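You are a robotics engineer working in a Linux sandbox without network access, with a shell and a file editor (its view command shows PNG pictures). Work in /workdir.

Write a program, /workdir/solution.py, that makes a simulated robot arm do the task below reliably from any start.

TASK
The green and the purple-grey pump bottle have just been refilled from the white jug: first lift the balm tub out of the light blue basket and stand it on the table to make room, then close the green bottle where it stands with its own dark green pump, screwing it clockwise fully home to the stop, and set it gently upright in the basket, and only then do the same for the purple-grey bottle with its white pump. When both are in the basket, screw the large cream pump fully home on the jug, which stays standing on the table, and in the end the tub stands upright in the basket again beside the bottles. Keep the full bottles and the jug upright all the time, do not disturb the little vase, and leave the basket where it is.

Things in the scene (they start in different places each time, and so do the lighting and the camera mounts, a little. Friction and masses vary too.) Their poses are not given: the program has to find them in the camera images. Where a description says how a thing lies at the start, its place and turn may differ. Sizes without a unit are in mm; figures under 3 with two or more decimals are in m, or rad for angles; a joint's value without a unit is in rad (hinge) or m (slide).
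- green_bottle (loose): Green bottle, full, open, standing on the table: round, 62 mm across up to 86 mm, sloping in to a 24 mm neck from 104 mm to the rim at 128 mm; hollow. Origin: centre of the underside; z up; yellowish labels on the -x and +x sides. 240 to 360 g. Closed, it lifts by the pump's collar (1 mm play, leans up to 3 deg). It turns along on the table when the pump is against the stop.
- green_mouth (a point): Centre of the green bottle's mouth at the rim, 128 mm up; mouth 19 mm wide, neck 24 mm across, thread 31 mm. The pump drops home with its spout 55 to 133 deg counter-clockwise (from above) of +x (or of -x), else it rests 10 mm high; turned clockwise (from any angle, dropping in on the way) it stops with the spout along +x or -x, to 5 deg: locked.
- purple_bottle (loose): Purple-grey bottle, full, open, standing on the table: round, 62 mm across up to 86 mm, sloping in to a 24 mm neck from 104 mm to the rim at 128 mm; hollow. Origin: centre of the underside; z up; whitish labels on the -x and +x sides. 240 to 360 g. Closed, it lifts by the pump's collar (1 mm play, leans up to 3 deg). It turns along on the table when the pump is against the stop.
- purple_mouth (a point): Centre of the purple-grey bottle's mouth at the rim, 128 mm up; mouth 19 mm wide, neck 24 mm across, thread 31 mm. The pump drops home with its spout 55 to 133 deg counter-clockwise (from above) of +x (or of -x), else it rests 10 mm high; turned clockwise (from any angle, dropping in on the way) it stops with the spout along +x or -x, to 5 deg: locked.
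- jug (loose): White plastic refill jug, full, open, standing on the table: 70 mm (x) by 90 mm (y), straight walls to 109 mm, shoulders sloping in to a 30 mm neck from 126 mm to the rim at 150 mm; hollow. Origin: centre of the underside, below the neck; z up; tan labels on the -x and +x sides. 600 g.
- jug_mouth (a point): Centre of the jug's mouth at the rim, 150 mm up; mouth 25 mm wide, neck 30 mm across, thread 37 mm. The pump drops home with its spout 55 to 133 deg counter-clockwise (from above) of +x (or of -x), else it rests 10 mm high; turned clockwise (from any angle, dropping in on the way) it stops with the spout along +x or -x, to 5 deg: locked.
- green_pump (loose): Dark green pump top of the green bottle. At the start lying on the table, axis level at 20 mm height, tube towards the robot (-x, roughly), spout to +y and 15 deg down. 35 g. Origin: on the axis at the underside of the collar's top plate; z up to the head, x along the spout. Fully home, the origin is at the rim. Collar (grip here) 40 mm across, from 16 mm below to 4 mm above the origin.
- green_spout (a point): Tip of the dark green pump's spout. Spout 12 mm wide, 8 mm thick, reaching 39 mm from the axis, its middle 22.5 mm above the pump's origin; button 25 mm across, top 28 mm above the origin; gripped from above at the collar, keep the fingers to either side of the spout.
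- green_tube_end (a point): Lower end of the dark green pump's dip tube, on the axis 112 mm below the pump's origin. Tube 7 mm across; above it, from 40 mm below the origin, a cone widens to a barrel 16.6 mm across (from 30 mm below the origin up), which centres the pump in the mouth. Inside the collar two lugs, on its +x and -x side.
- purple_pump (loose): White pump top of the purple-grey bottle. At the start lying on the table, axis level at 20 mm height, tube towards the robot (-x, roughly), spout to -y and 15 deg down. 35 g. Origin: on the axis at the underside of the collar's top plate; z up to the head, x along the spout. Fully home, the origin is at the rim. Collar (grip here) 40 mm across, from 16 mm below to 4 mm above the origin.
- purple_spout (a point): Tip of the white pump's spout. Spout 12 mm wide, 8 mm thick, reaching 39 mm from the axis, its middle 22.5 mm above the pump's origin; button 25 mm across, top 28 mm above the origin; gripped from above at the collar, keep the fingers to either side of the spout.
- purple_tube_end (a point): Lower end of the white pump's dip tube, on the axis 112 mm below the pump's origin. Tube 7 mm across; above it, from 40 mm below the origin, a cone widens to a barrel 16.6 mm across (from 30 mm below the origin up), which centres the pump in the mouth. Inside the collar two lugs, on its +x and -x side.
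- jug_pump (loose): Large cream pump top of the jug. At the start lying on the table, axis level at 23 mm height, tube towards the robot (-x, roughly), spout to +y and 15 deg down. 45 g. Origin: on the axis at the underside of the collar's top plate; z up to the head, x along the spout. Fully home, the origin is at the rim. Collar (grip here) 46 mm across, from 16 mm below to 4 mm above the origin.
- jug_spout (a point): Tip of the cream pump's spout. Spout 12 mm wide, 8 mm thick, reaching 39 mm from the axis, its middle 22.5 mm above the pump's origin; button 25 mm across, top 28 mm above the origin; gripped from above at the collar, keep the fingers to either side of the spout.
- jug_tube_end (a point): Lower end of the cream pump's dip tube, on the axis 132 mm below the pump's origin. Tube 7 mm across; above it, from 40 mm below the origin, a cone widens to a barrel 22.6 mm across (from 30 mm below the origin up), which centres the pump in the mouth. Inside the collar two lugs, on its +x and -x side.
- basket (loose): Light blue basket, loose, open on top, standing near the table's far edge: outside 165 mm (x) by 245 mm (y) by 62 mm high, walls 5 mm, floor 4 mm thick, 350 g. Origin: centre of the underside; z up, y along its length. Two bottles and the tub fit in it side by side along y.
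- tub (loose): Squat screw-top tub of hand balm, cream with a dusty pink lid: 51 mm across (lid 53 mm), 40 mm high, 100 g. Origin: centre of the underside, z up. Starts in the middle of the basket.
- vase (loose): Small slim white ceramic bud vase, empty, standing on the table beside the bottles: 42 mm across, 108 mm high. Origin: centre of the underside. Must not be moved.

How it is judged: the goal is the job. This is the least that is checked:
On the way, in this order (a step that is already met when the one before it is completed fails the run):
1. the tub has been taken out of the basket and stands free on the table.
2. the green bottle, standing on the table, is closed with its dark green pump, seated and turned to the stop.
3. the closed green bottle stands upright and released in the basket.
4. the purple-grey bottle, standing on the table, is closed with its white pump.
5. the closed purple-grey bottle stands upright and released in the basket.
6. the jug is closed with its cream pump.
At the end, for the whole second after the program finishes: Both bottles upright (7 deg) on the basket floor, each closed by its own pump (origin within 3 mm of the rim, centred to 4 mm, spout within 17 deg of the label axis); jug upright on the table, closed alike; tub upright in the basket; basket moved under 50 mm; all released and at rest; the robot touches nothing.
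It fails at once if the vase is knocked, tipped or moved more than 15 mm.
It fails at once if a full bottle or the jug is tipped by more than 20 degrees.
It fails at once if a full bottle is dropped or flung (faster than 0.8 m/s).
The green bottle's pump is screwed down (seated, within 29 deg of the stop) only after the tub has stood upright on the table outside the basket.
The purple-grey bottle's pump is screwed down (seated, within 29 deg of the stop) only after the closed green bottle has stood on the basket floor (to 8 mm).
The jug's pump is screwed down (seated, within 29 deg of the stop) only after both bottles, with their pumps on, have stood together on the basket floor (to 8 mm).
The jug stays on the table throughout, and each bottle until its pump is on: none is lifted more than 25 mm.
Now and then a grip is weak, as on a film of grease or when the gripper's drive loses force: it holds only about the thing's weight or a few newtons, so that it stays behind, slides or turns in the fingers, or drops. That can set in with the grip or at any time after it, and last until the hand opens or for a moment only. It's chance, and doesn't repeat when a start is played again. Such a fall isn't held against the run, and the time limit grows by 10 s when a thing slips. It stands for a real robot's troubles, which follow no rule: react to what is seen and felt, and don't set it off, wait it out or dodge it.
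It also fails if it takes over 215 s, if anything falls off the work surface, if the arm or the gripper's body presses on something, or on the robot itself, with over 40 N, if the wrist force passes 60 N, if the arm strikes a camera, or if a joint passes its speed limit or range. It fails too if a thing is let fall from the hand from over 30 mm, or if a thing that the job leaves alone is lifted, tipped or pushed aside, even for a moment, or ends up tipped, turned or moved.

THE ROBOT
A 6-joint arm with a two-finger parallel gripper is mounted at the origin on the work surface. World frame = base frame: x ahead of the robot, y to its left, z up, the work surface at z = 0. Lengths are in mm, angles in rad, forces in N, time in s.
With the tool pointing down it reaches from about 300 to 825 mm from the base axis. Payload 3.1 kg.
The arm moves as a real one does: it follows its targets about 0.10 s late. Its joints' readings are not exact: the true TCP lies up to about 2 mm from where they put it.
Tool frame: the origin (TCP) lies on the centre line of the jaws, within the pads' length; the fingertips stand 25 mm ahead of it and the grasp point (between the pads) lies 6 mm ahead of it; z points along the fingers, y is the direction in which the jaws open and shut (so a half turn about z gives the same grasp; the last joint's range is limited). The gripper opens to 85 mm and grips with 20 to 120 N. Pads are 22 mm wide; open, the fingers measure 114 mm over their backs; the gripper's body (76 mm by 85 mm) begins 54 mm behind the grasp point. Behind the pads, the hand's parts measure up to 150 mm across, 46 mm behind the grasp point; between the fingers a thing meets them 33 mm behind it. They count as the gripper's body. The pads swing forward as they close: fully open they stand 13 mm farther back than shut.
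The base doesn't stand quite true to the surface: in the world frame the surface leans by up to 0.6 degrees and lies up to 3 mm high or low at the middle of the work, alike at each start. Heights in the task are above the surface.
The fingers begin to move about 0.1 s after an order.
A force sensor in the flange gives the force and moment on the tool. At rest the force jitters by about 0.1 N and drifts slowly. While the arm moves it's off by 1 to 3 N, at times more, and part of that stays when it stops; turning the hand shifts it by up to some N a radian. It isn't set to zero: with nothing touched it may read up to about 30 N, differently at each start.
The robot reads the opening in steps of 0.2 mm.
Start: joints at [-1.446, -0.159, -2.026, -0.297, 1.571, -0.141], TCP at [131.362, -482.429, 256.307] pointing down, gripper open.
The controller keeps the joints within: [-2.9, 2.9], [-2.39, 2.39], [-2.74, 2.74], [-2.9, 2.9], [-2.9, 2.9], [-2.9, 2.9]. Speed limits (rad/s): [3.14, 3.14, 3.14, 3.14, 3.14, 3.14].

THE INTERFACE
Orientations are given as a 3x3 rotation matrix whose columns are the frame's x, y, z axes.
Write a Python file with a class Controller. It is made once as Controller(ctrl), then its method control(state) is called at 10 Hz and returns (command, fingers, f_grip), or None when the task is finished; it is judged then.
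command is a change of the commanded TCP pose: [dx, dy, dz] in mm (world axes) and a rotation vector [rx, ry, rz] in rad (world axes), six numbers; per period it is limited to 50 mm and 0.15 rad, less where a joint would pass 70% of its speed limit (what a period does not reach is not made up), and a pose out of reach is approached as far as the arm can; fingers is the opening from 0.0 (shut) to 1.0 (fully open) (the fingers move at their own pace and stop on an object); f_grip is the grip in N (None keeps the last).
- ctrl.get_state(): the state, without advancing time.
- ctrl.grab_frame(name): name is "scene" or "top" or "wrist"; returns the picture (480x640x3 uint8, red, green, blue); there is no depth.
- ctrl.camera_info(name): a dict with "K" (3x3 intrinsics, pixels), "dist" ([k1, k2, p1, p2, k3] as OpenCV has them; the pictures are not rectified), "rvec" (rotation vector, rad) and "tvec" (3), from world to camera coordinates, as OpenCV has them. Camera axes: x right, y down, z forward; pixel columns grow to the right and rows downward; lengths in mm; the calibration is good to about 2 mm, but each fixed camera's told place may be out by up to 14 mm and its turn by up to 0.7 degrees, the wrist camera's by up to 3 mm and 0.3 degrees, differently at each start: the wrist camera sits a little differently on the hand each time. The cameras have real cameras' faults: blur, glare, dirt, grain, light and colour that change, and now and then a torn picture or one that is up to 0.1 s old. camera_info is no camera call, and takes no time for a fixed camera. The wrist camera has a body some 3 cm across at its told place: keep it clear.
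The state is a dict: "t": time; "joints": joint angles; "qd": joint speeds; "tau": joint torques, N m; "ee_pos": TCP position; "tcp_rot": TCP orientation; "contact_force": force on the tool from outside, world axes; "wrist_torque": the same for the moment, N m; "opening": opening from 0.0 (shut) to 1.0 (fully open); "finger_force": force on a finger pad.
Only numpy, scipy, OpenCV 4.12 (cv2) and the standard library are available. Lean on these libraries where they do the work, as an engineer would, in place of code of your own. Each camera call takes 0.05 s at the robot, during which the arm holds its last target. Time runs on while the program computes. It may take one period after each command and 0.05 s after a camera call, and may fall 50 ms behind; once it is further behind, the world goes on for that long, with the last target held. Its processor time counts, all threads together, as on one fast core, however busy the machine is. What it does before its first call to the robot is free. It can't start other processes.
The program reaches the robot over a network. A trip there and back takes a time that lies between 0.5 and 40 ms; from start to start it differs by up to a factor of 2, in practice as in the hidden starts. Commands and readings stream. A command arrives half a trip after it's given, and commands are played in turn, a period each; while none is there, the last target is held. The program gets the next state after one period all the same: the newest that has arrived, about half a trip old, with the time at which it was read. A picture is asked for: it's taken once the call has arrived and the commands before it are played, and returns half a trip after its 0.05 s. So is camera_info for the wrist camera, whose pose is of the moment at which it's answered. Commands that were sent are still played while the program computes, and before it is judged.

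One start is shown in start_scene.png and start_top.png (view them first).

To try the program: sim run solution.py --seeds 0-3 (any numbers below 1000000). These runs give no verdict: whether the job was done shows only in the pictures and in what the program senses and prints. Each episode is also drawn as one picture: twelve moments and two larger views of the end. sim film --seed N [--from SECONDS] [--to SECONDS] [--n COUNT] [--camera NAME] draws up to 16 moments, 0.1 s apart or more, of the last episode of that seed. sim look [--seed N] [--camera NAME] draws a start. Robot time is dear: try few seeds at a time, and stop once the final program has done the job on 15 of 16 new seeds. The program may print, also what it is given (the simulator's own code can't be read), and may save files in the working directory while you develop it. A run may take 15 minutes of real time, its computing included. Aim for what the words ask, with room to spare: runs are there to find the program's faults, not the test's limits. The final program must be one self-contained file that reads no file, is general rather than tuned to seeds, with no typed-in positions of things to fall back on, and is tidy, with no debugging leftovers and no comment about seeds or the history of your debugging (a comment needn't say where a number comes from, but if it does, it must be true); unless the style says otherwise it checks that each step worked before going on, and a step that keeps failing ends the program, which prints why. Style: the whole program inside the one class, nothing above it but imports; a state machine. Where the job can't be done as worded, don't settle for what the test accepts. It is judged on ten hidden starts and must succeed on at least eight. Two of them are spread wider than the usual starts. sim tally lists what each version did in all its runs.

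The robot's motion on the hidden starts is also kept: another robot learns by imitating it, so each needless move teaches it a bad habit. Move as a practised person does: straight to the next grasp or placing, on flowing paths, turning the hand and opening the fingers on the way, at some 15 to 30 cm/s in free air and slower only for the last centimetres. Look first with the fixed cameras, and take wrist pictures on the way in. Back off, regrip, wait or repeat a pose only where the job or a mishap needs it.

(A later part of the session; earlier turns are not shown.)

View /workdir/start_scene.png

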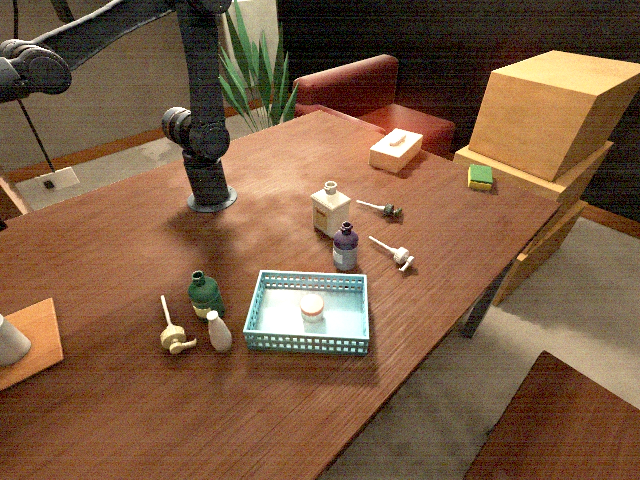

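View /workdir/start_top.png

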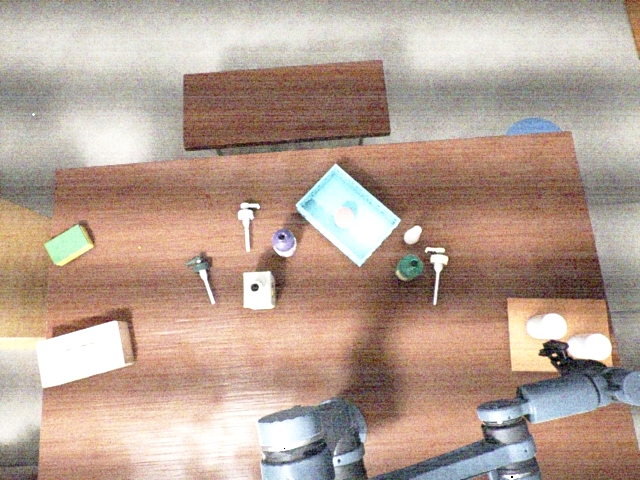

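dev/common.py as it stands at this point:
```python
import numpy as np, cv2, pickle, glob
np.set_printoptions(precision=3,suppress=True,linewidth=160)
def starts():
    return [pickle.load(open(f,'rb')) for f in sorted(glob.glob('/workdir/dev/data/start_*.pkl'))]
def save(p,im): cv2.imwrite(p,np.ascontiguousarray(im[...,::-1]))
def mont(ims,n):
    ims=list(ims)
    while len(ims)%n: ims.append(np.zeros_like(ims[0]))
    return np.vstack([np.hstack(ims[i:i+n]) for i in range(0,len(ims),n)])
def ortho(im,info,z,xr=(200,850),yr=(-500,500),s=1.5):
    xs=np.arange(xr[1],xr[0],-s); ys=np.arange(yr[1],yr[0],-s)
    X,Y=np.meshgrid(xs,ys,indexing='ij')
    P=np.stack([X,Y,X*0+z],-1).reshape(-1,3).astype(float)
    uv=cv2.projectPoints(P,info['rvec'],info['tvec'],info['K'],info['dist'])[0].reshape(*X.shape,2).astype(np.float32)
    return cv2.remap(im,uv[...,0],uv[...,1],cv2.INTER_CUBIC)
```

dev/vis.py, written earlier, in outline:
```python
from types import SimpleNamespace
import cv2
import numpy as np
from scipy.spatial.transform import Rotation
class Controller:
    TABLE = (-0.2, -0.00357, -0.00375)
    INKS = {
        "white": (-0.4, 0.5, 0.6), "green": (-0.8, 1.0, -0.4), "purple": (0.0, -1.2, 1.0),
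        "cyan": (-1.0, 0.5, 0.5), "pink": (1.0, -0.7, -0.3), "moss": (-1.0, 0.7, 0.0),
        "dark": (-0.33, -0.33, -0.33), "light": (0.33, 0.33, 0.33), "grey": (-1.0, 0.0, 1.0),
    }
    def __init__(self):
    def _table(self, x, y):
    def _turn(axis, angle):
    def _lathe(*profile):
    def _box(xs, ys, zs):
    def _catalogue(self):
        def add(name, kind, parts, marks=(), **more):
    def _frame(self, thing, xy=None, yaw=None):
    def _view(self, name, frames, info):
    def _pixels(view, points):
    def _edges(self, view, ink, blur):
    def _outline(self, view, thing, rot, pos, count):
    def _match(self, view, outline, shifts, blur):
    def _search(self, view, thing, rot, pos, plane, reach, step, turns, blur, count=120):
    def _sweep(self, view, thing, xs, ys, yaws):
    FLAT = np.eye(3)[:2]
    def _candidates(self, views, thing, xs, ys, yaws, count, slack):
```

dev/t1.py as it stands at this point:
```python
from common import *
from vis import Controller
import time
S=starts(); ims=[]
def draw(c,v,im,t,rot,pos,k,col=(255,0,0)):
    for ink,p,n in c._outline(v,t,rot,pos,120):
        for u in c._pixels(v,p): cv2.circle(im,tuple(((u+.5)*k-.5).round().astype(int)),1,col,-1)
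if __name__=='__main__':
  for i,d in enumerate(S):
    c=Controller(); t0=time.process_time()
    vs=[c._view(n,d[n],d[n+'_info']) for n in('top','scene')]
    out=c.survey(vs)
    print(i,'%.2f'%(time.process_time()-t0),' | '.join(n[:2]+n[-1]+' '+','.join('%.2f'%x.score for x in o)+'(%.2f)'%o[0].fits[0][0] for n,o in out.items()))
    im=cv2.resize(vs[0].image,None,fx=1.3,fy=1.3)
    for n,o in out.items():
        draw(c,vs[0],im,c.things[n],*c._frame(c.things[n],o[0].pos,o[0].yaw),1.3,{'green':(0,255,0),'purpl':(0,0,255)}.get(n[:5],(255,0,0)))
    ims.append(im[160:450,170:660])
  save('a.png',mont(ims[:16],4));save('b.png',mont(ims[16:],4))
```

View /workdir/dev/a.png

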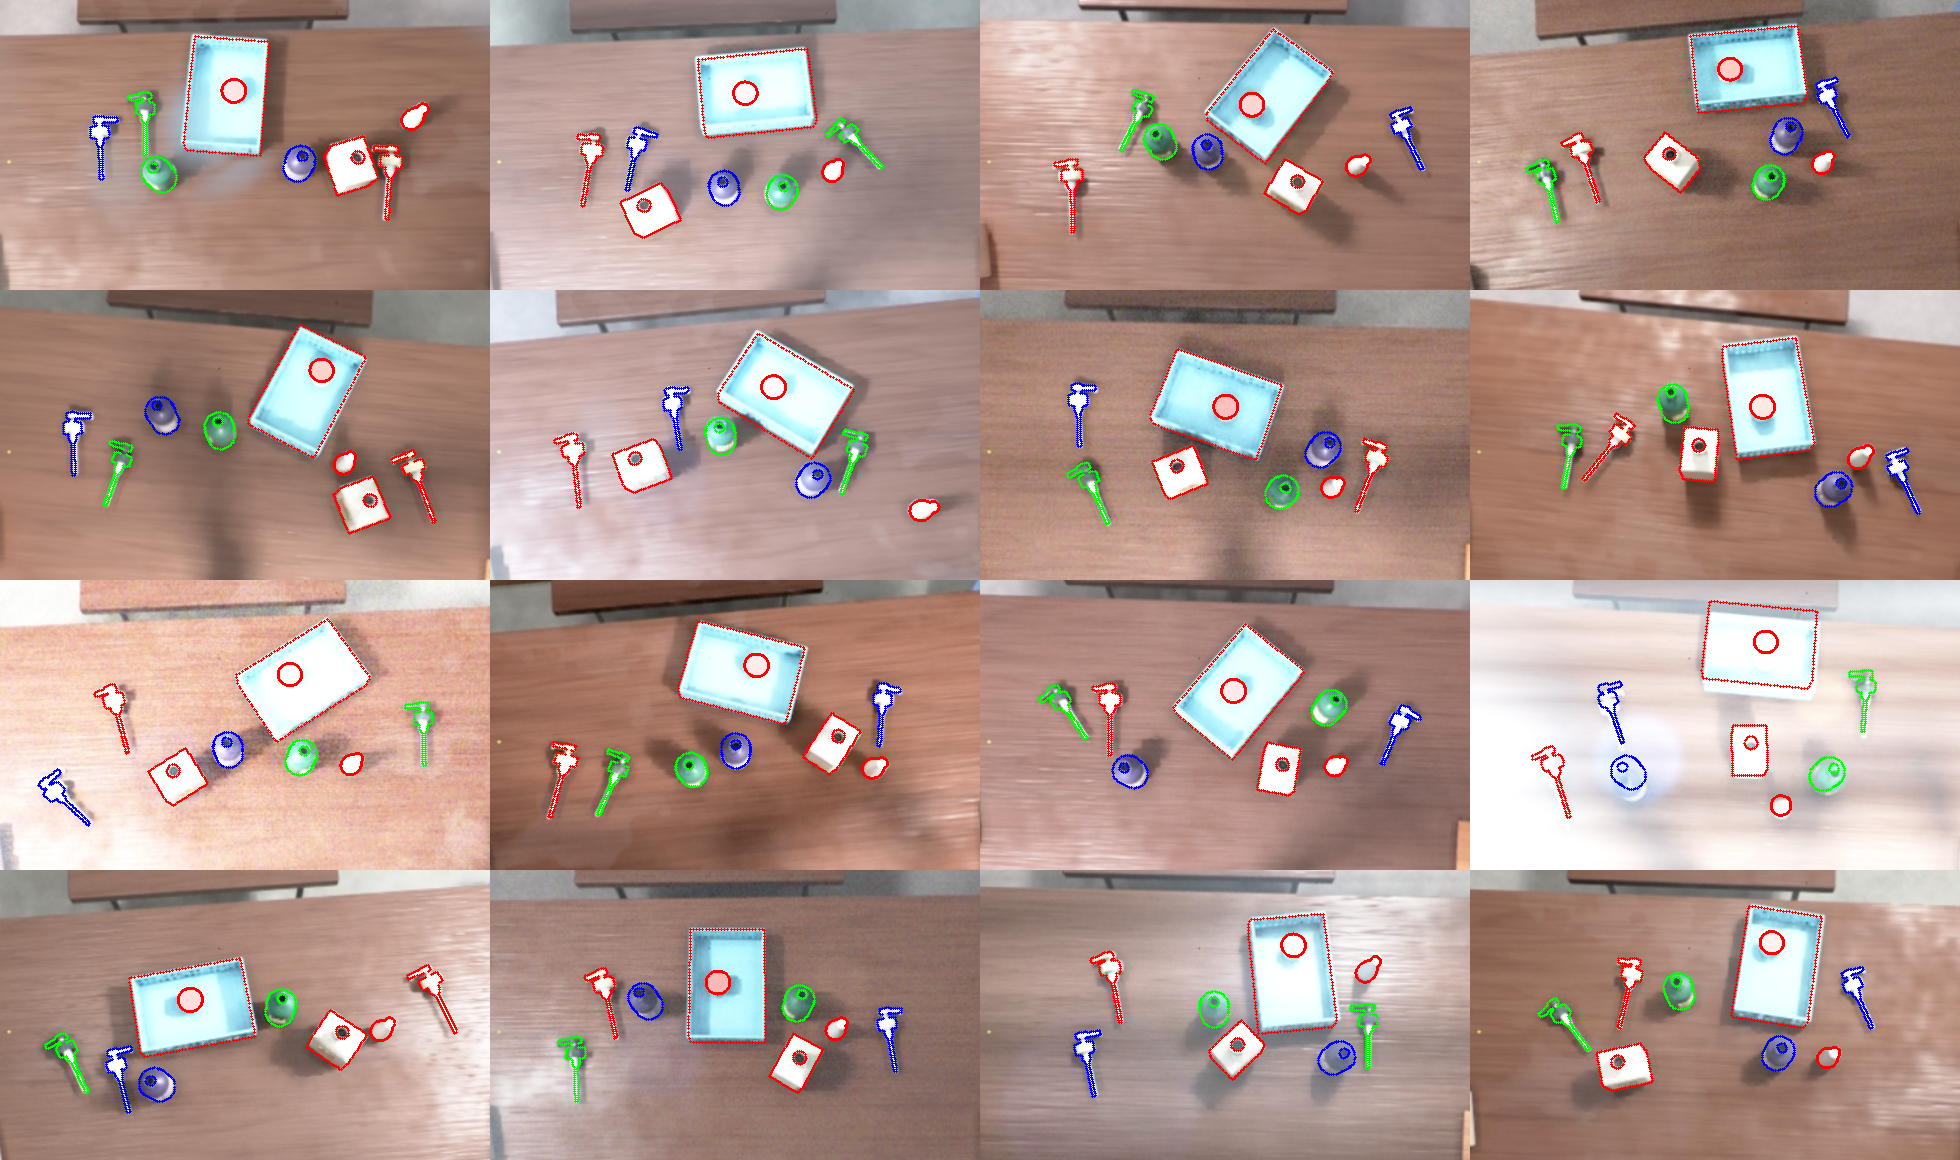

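```bash
cd /workdir/dev; cat > t2.py <<'E'
from common import *
from vis import Controller
import time,cProfile,pstats
cv2.setNumThreads(1)
S=starts()
for i in (1,4,5,8,11,21,26,28):
    d=S[i];c=Controller()
    vs=[c._view(n,d[n],d[n+'_info']) for n in('top','scene')]
    if i==4:
        pr=cProfile.Profile();pr.enable()
    out=c.survey(vs)
    if i==4:
        pr.disable();pstats.Stats(pr).sort_stats('tottime').print_stats(8)
    vs=[c._view(n,d[n],d[n+'_info']) for n in('top','scene')]
    s=''
    for n,o in out.items():
        t=c.things[n];f=[c._search(v,t,*c._frame(t,o[0].pos,o[0].yaw),c.FLAT,60,2.,[-.05,0,.05],1.0) for v in vs]
        s+=' %s %.2f/%.2f (%d,%d)'%(n[:2]+n[-1],f[0][0],f[1][0],*(f[1][1]-f[0][1])[:2])
    print(i,s)
E
OMP_NUM_THREADS=1 python3 t2.py
```

```text
1  bat 0.71/0.80 (24,-16) tub 0.56/0.90 (24,-26) grn 0.80/0.87 (20,-24) pue 0.81/0.80 (20,-24) jug 0.84/0.25 (-10,-26) vae 0.89/0.42 (18,-20) grp 0.66/0.71 (18,-20) jup 0.82/0.73 (10,-22) pup 0.81/0.71 (14,-20)
         319445 function calls in 3.768 seconds

   Ordered by: internal time
   List reduced from 130 to 8 due to restriction <8>

   ncalls  tottime  percall  cumtime  percall filename:lineno(function)
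     2585    1.046    0.000    1.046    0.000 {remap}
    10340    0.608    0.000    0.608    0.000 /workdir/dev/vis.py:125(<genexpr>)
      706    0.486    0.001    1.081    0.002 /workdir/dev/vis.py:90(_outline)
      706    0.454    0.001    2.425    0.003 /workdir/dev/vis.py:120(_match)
     5736    0.090    0.000    0.090    0.000 /workdir/dev/vis.py:76(_pixels)
     3072    0.083    0.000    0.083    0.000 {convexHull}
    23964    0.081    0.000    0.081    0.000 {method 'reduce' of 'numpy.ufunc' objects}
     1414    0.080    0.000    0.080    0.000 {Rodrigues}


4  bat 0.83/0.85 (0,2) tub 0.80/0.94 (6,2) grn 0.80/0.84 (-4,8) pue 0.86/0.78 (-4,12) jug 0.82/0.26 (-8,-2) vae 0.86/0.79 (-4,0) grp 0.72/0.64 (-8,6) jup 0.87/0.70 (0,-8) pup 0.85/0.85 (-12,18)
5  bat 0.69/0.82 (12,-4) tub 0.52/0.80 (8,-4) grn 0.70/0.73 (2,0) pue 0.78/0.70 (2,-6) jug 0.81/0.37 (-4,2) vae 0.92/0.86 (2,-10) grp 0.62/0.75 (4,-2) jup 0.71/0.58 (-10,2) pup 0.79/0.72 (-2,-2)
8  bat 0.74/0.90 (-22,0) tub 0.25/0.64 (-18,-40) grn 0.78/0.86 (-22,0) pue 0.69/0.86 (-24,0) jug 0.78/0.39 (-32,4) vae 0.89/0.89 (-22,-2) grp 0.72/0.82 (-20,0) jup 0.66/0.73 (-30,6) pup 0.60/0.74 (-34,12)
11  bat 0.54/0.92 (-22,-14) tub 0.31/0.94 (18,-12) grn 0.74/0.86 (6,-8) pue 0.36/0.86 (2,-20) jug 0.76/0.68 (4,-8) vae 0.86/0.87 (8,-10) grp 0.58/0.78 (8,-8) jup 0.23/0.85 (4,-8) pup 0.49/0.87 (4,-8)
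21  bat 0.87/0.62 (-16,-2) tub 0.57/0.90 (-20,-8) grn 0.80/0.54 (-28,-4) pue 0.86/0.41 (-24,-10) jug 0.82/0.48 (-28,-4) vae 0.89/0.72 (-22,-10) grp 0.70/0.66 (-22,-8) jup 0.83/0.85 (-22,-12) pup 0.80/0.75 (-30,-2)
26  bat 0.80/0.89 (14,2) tub 0.90/0.92 (22,2) grn 0.80/0.82 (24,2) pue 0.82/0.75 (24,0) jug 0.88/0.50 (18,2) vae 0.87/0.31 (62,30) grp 0.67/0.74 (24,2) jup 0.83/0.78 (14,4) pup 0.82/0.81 (12,6)
28  bat 0.88/0.48 (20,-12) tub 0.84/0.49 (22,-14) grn 0.79/0.67 (20,-10) pue 0.84/0.41 (16,-12) jug 0.86/0.52 (14,-8) vae 0.90/0.76 (14,-10) grp 0.67/0.77 (22,-12) jup 0.85/0.82 (12,-14) pup 0.82/0.79 (18,-10)
```

```bash
cd /workdir/dev; cat > t3.py <<'E'
from common import *
from vis import Controller
from t1 import draw
cv2.setNumThreads(1)
S=starts();d=S[1];c=Controller()
vs=[c._view(n,d[n],d[n+'_info']) for n in('top','scene')]
out=c.survey(vs)
log,pics=pickle.load(open('data/kin.pkl','rb'))
tiles=[]
for k,n in [(-1,'jug'),(1,'green_pump'),(1,'green'),(1,'vase'),(3,'purple'),(3,'green'),(3,'vase'),(4,'jug'),(6,'jug'),(8,'jug'),(5,'jug_pump'),(5,'purple_pump'),(4,'purple_pump'),(2,'basket'),(2,'tub'),(9,'green_pump')]:
    v=vs[1] if k<0 else c._view('wrist',[pics[k]['im']],pics[k]['info']);t=c.things[n];o=out[n][0]
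    R,p=c._frame(t,o.pos,o.yaw)
    for reach,step,tr,bl in((26,2,np.radians([-8,-4,0,4,8]),2.5),(3,.5,np.radians(np.arange(-3,3.1,.5)),1.0)):
        s,sh,a=c._search(v,t,R,p,c.FLAT,reach,step,tr if t.kind in('pump','jug','basket') else [0],bl,200);R=c._turn((0,0,1),a)@R;p=p+sh
    print(k,n,round(s,2),p,o.pos,np.degrees(np.arctan2(*(R[1::-1,2] if t.kind=='pump' else R[1::-1,0]))).round(1))
    px=c._pixels(v,np.vstack([q for q,_ in t.parts])@R.T+p);m=(px.min(0)+px.max(0))/2;h=np.ptp(px,axis=0).max()/2+12;K=240/h
    im=cv2.warpAffine(v.image,np.array([[K,0,240-K*m[0]],[0,K,240-K*m[1]]]),(480,480),flags=cv2.INTER_CUBIC)
    for ink,P,nn in c._outline(v,t,R,p,120):
        for u in c._pixels(v,P): cv2.circle(im,tuple(((u-m)*K+240).round().astype(int)),1,(255,0,0),-1)
    tiles.append(im)
save('a.png',mont(tiles,4))
E
OMP_NUM_THREADS=1 python3 t3.py
```

View /workdir/dev/a.png

```text
-1 jug 0.26 [358.709 201.403  -2.379] [387.709 211.903] 20.9
1 green_pump 0.69 [ 557.    -228.757   18.641] [ 554.    -218.257] 38.6
1 green 0.77 [419.389 -71.944  -1.448] [417.389 -64.444] 0.0
1 vase 0.63 [ 462.436 -190.257   -1.181] [ 461.936 -178.257] 0.0
3 purple 0.66 [433.523  49.614  -1.957] [431.523  57.614] 0.0
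3 green 0.76 [420.889 -71.944  -1.448] [417.389 -64.444] 0.0
3 vase 0.79 [ 463.436 -188.257   -1.181] [ 461.936 -178.257] 0.0
4 jug 0.65 [387.209 200.403  -2.379] [387.709 211.903] 26.9
6 jug 0.62 [381.709 197.903  -2.379] [387.709 211.903] 27.4
8 jug 0.57 [387.709 199.403  -2.379] [387.709 211.903] 23.9
5 jug_pump 0.79 [541.552 338.721  19.562] [540.052 349.221] -7.8
5 purple_pump 0.74 [551.899 240.199  16.901] [550.399 249.199] -10.4
4 purple_pump 0.84 [549.399 238.699  16.901] [550.399 249.199] -10.9
2 basket 0.72 [652.104 -25.021  -2.433] [647.104 -20.521] 3.1
2 tub 0.93 [649.604   0.508   1.48 ] [645.104   4.508] 0.0
9 green_pump 0.7 [ 559.5   -228.257   18.641] [ 554.    -218.257] 38.6
```

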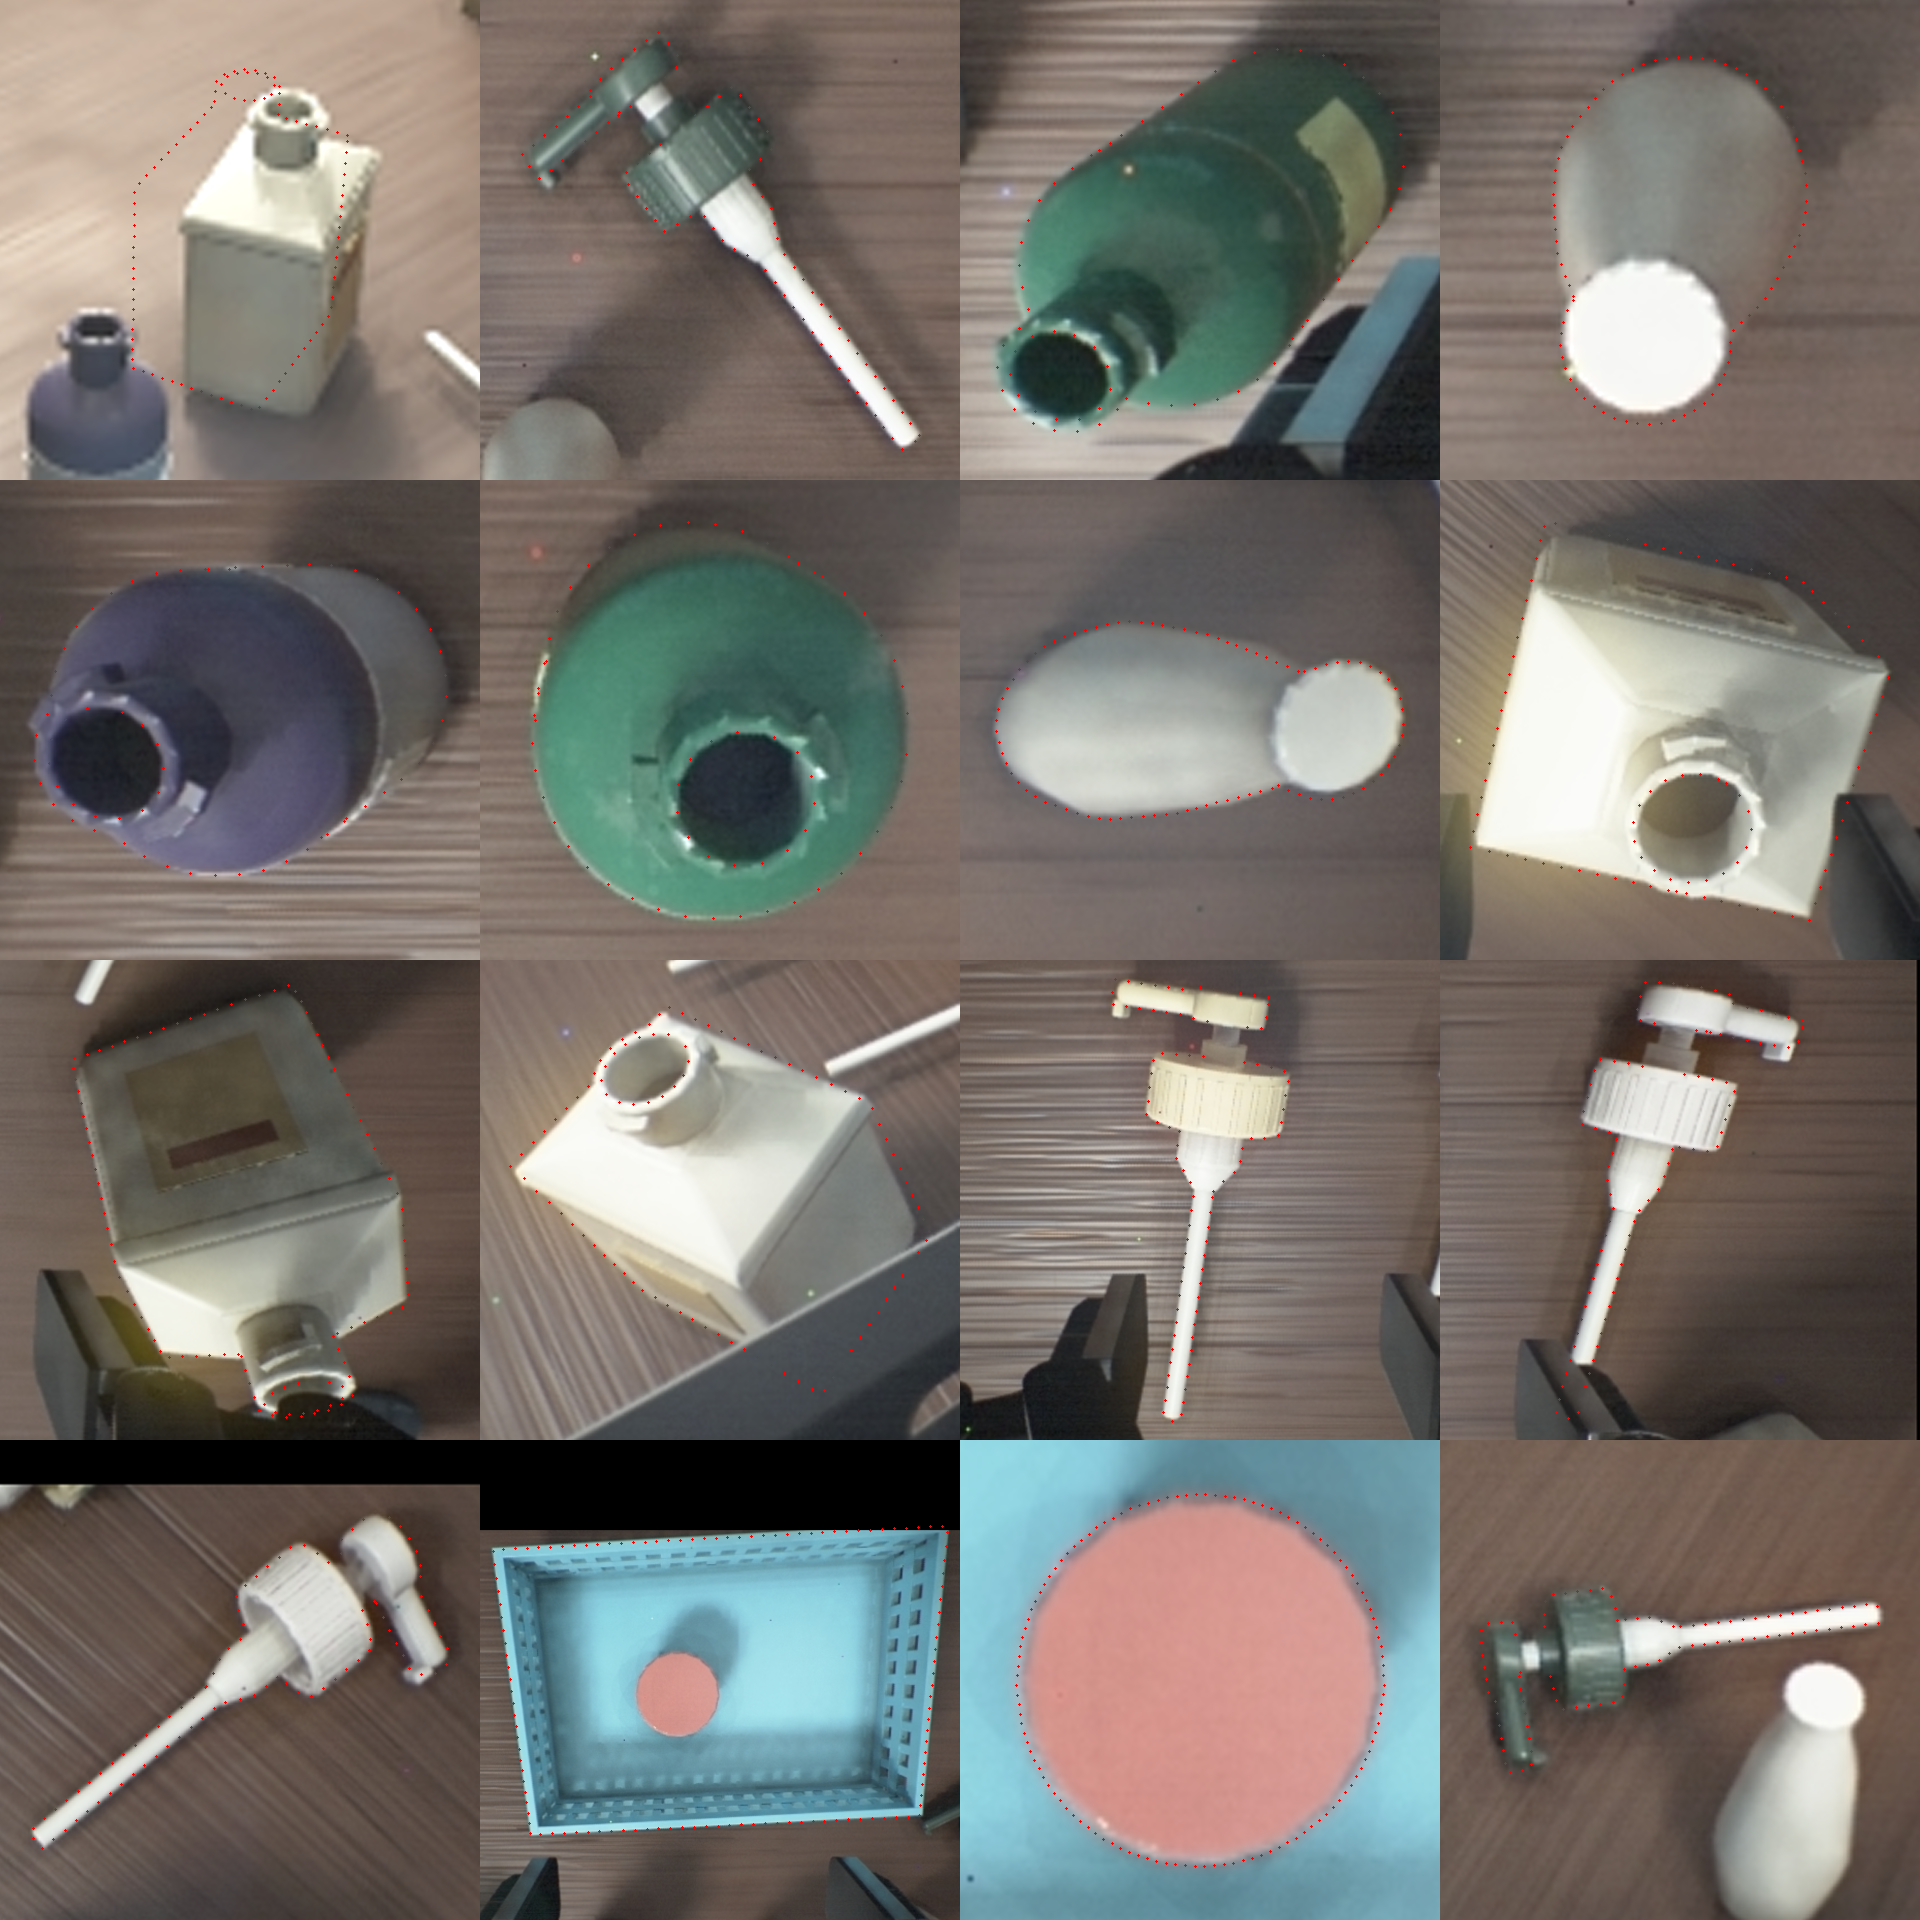

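```bash
cd /workdir/dev; cat > t4.py <<'E'
from common import *
from vis import Controller
cv2.setNumThreads(1)
log,pics=pickle.load(open('data/kin.pkl','rb'))
for p in pics[:6]:
    i=p['info'];R=cv2.Rodrigues(i['rvec'])[0];st=p['st']
    print(st['tcp_rot'].T@(-R.T@i['tvec']-st['ee_pos']),cv2.Rodrigues(st['tcp_rot'].T@R.T)[0].ravel().round(4))
S=starts();res=[];ims=[]
for d in S:
    c=Controller();v=c._view('wrist',d['wrist'],d['wrist_info']);st=d['state']
    v.eye=np.array([69.1,-10.83,-117.3]);v.lens=v.lens@st['tcp_rot']
    ol=[]
    for s in(1,-1):
        mid=c._pixels(v,np.array([0,s*45.,0]))
        for a,b,n in(((8,42.5,12),(-7,42.5,12),12),((-11,42.5,8),(-11,42.5,-10),12),((11,44,10),(11,48,10),6)):
            P=np.linspace(a,b,n)*(1,s,1);px=c._pixels(v,P);t=px[-1]-px[0];nn=np.array([-t[1],t[0]])/np.hypot(*t);nn*=np.sign(nn@(mid-px[0]))
            ol.append(('dark',P,np.tile(nn,(n,1))))
    sh=np.zeros(3)
    for r,bl in((5,2.0),(1.2,1.0)):
        g=np.linspace(-r,r,13);G=sh+np.stack(np.meshgrid(g,g,g),-1).reshape(-1,3);sc=c._match(v,ol,G,bl);sh=G[sc.argmax()]
    res.append(np.r_[sh,sc.max()])
    im=cv2.resize(v.image,None,fx=3,fy=3)
    for _,P,_ in ol:
        for u in c._pixels(v,P+sh): cv2.circle(im,tuple((u*3+1).round().astype(int)),1,(0,255,0),-1)
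    ims.append(np.hstack([im[880:1220,560:740],im[880:1220,1400:1600]]))
res=np.array(res);print(res,res.mean(0),res.std(0));save('a.png',mont(ims[:15],5))
E
OMP_NUM_THREADS=1 python3 t4.py
```

View /workdir/dev/a.png

```text
[  69.102  -11.186 -117.501] [-0.217 -0.217  1.56 ]
[  69.106  -11.186 -117.531] [-0.217 -0.217  1.56 ]
[  69.106  -11.187 -117.535] [-0.217 -0.217  1.56 ]
[  69.105  -11.186 -117.531] [-0.217 -0.217  1.56 ]
[  69.106  -11.187 -117.531] [-0.217 -0.217  1.56 ]
[  69.105  -11.187 -117.53 ] [-0.217 -0.217  1.56 ]
[[-1.667  1.267 -2.067  0.817]
 [-1.267 -1.667 -1.833  0.871]
 [ 0.4    0.433 -2.9    0.786]
 [-2.1    0.833 -1.033  0.761]
 [ 0.833  0.2    0.233  0.705]
 [ 1.867  1.033  0.033  0.812]
 [ 0.2    1.033 -4.133  0.723]
 [ 0.2   -0.4   -2.267  0.774]
 [-0.233  1.467 -2.033  0.842]
 [-1.033 -0.833 -1.867  0.686]
 [-1.867 -1.467  0.2    0.845]
 [-2.5    1.033 -1.033  0.821]
 [ 1.2    0.    -2.1    0.719]
 [-0.2    1.867 -2.7    0.834]
 [-1.467  1.033 -1.867  0.801]
 [ 0.633 -2.3   -3.133  0.719]
 [-2.067 -0.2   -2.9    0.766]
 [ 1.467 -0.4   -3.533  0.828]
 [-1.467  0.4   -3.733  0.697]
 [-1.033 -1.267 -0.833  0.776]
 [-0.2    0.433 -2.267  0.811]
 [ 1.233  0.433 -2.667  0.778]
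 [-1.033  0.833 -0.433  0.772]
 [-0.633  0.433 -4.133  0.863]
 [ 2.3   -1.667  0.     0.746]
 [-1.033 -1.467 -1.867  0.752]
 [-2.1   -0.633 -2.467  0.66 ]
 [-0.2    2.067 -0.2    0.843]
 [-1.033  0.633 -2.933  0.71 ]
 [ 1.467 -0.833 -0.433  0.734]] [-0.378  0.077 -1.897  0.775] [1.298 1.114 1.273 0.056]
```

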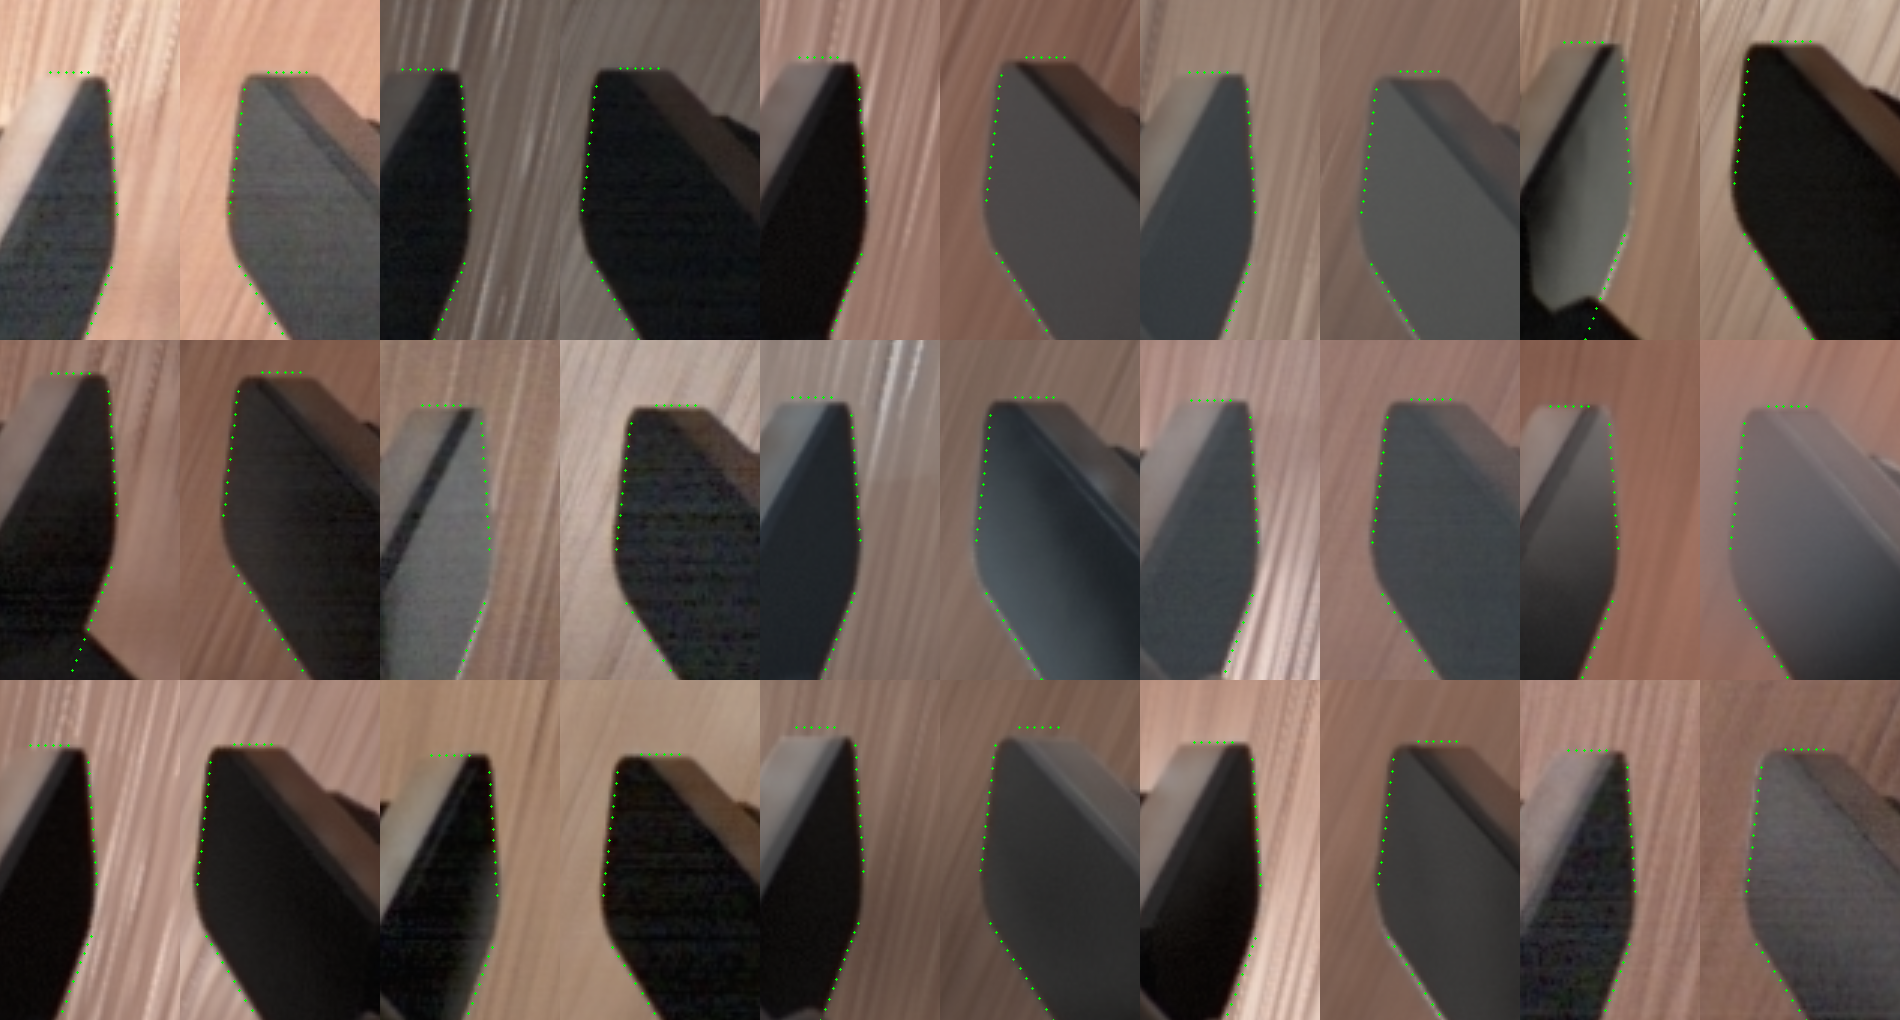

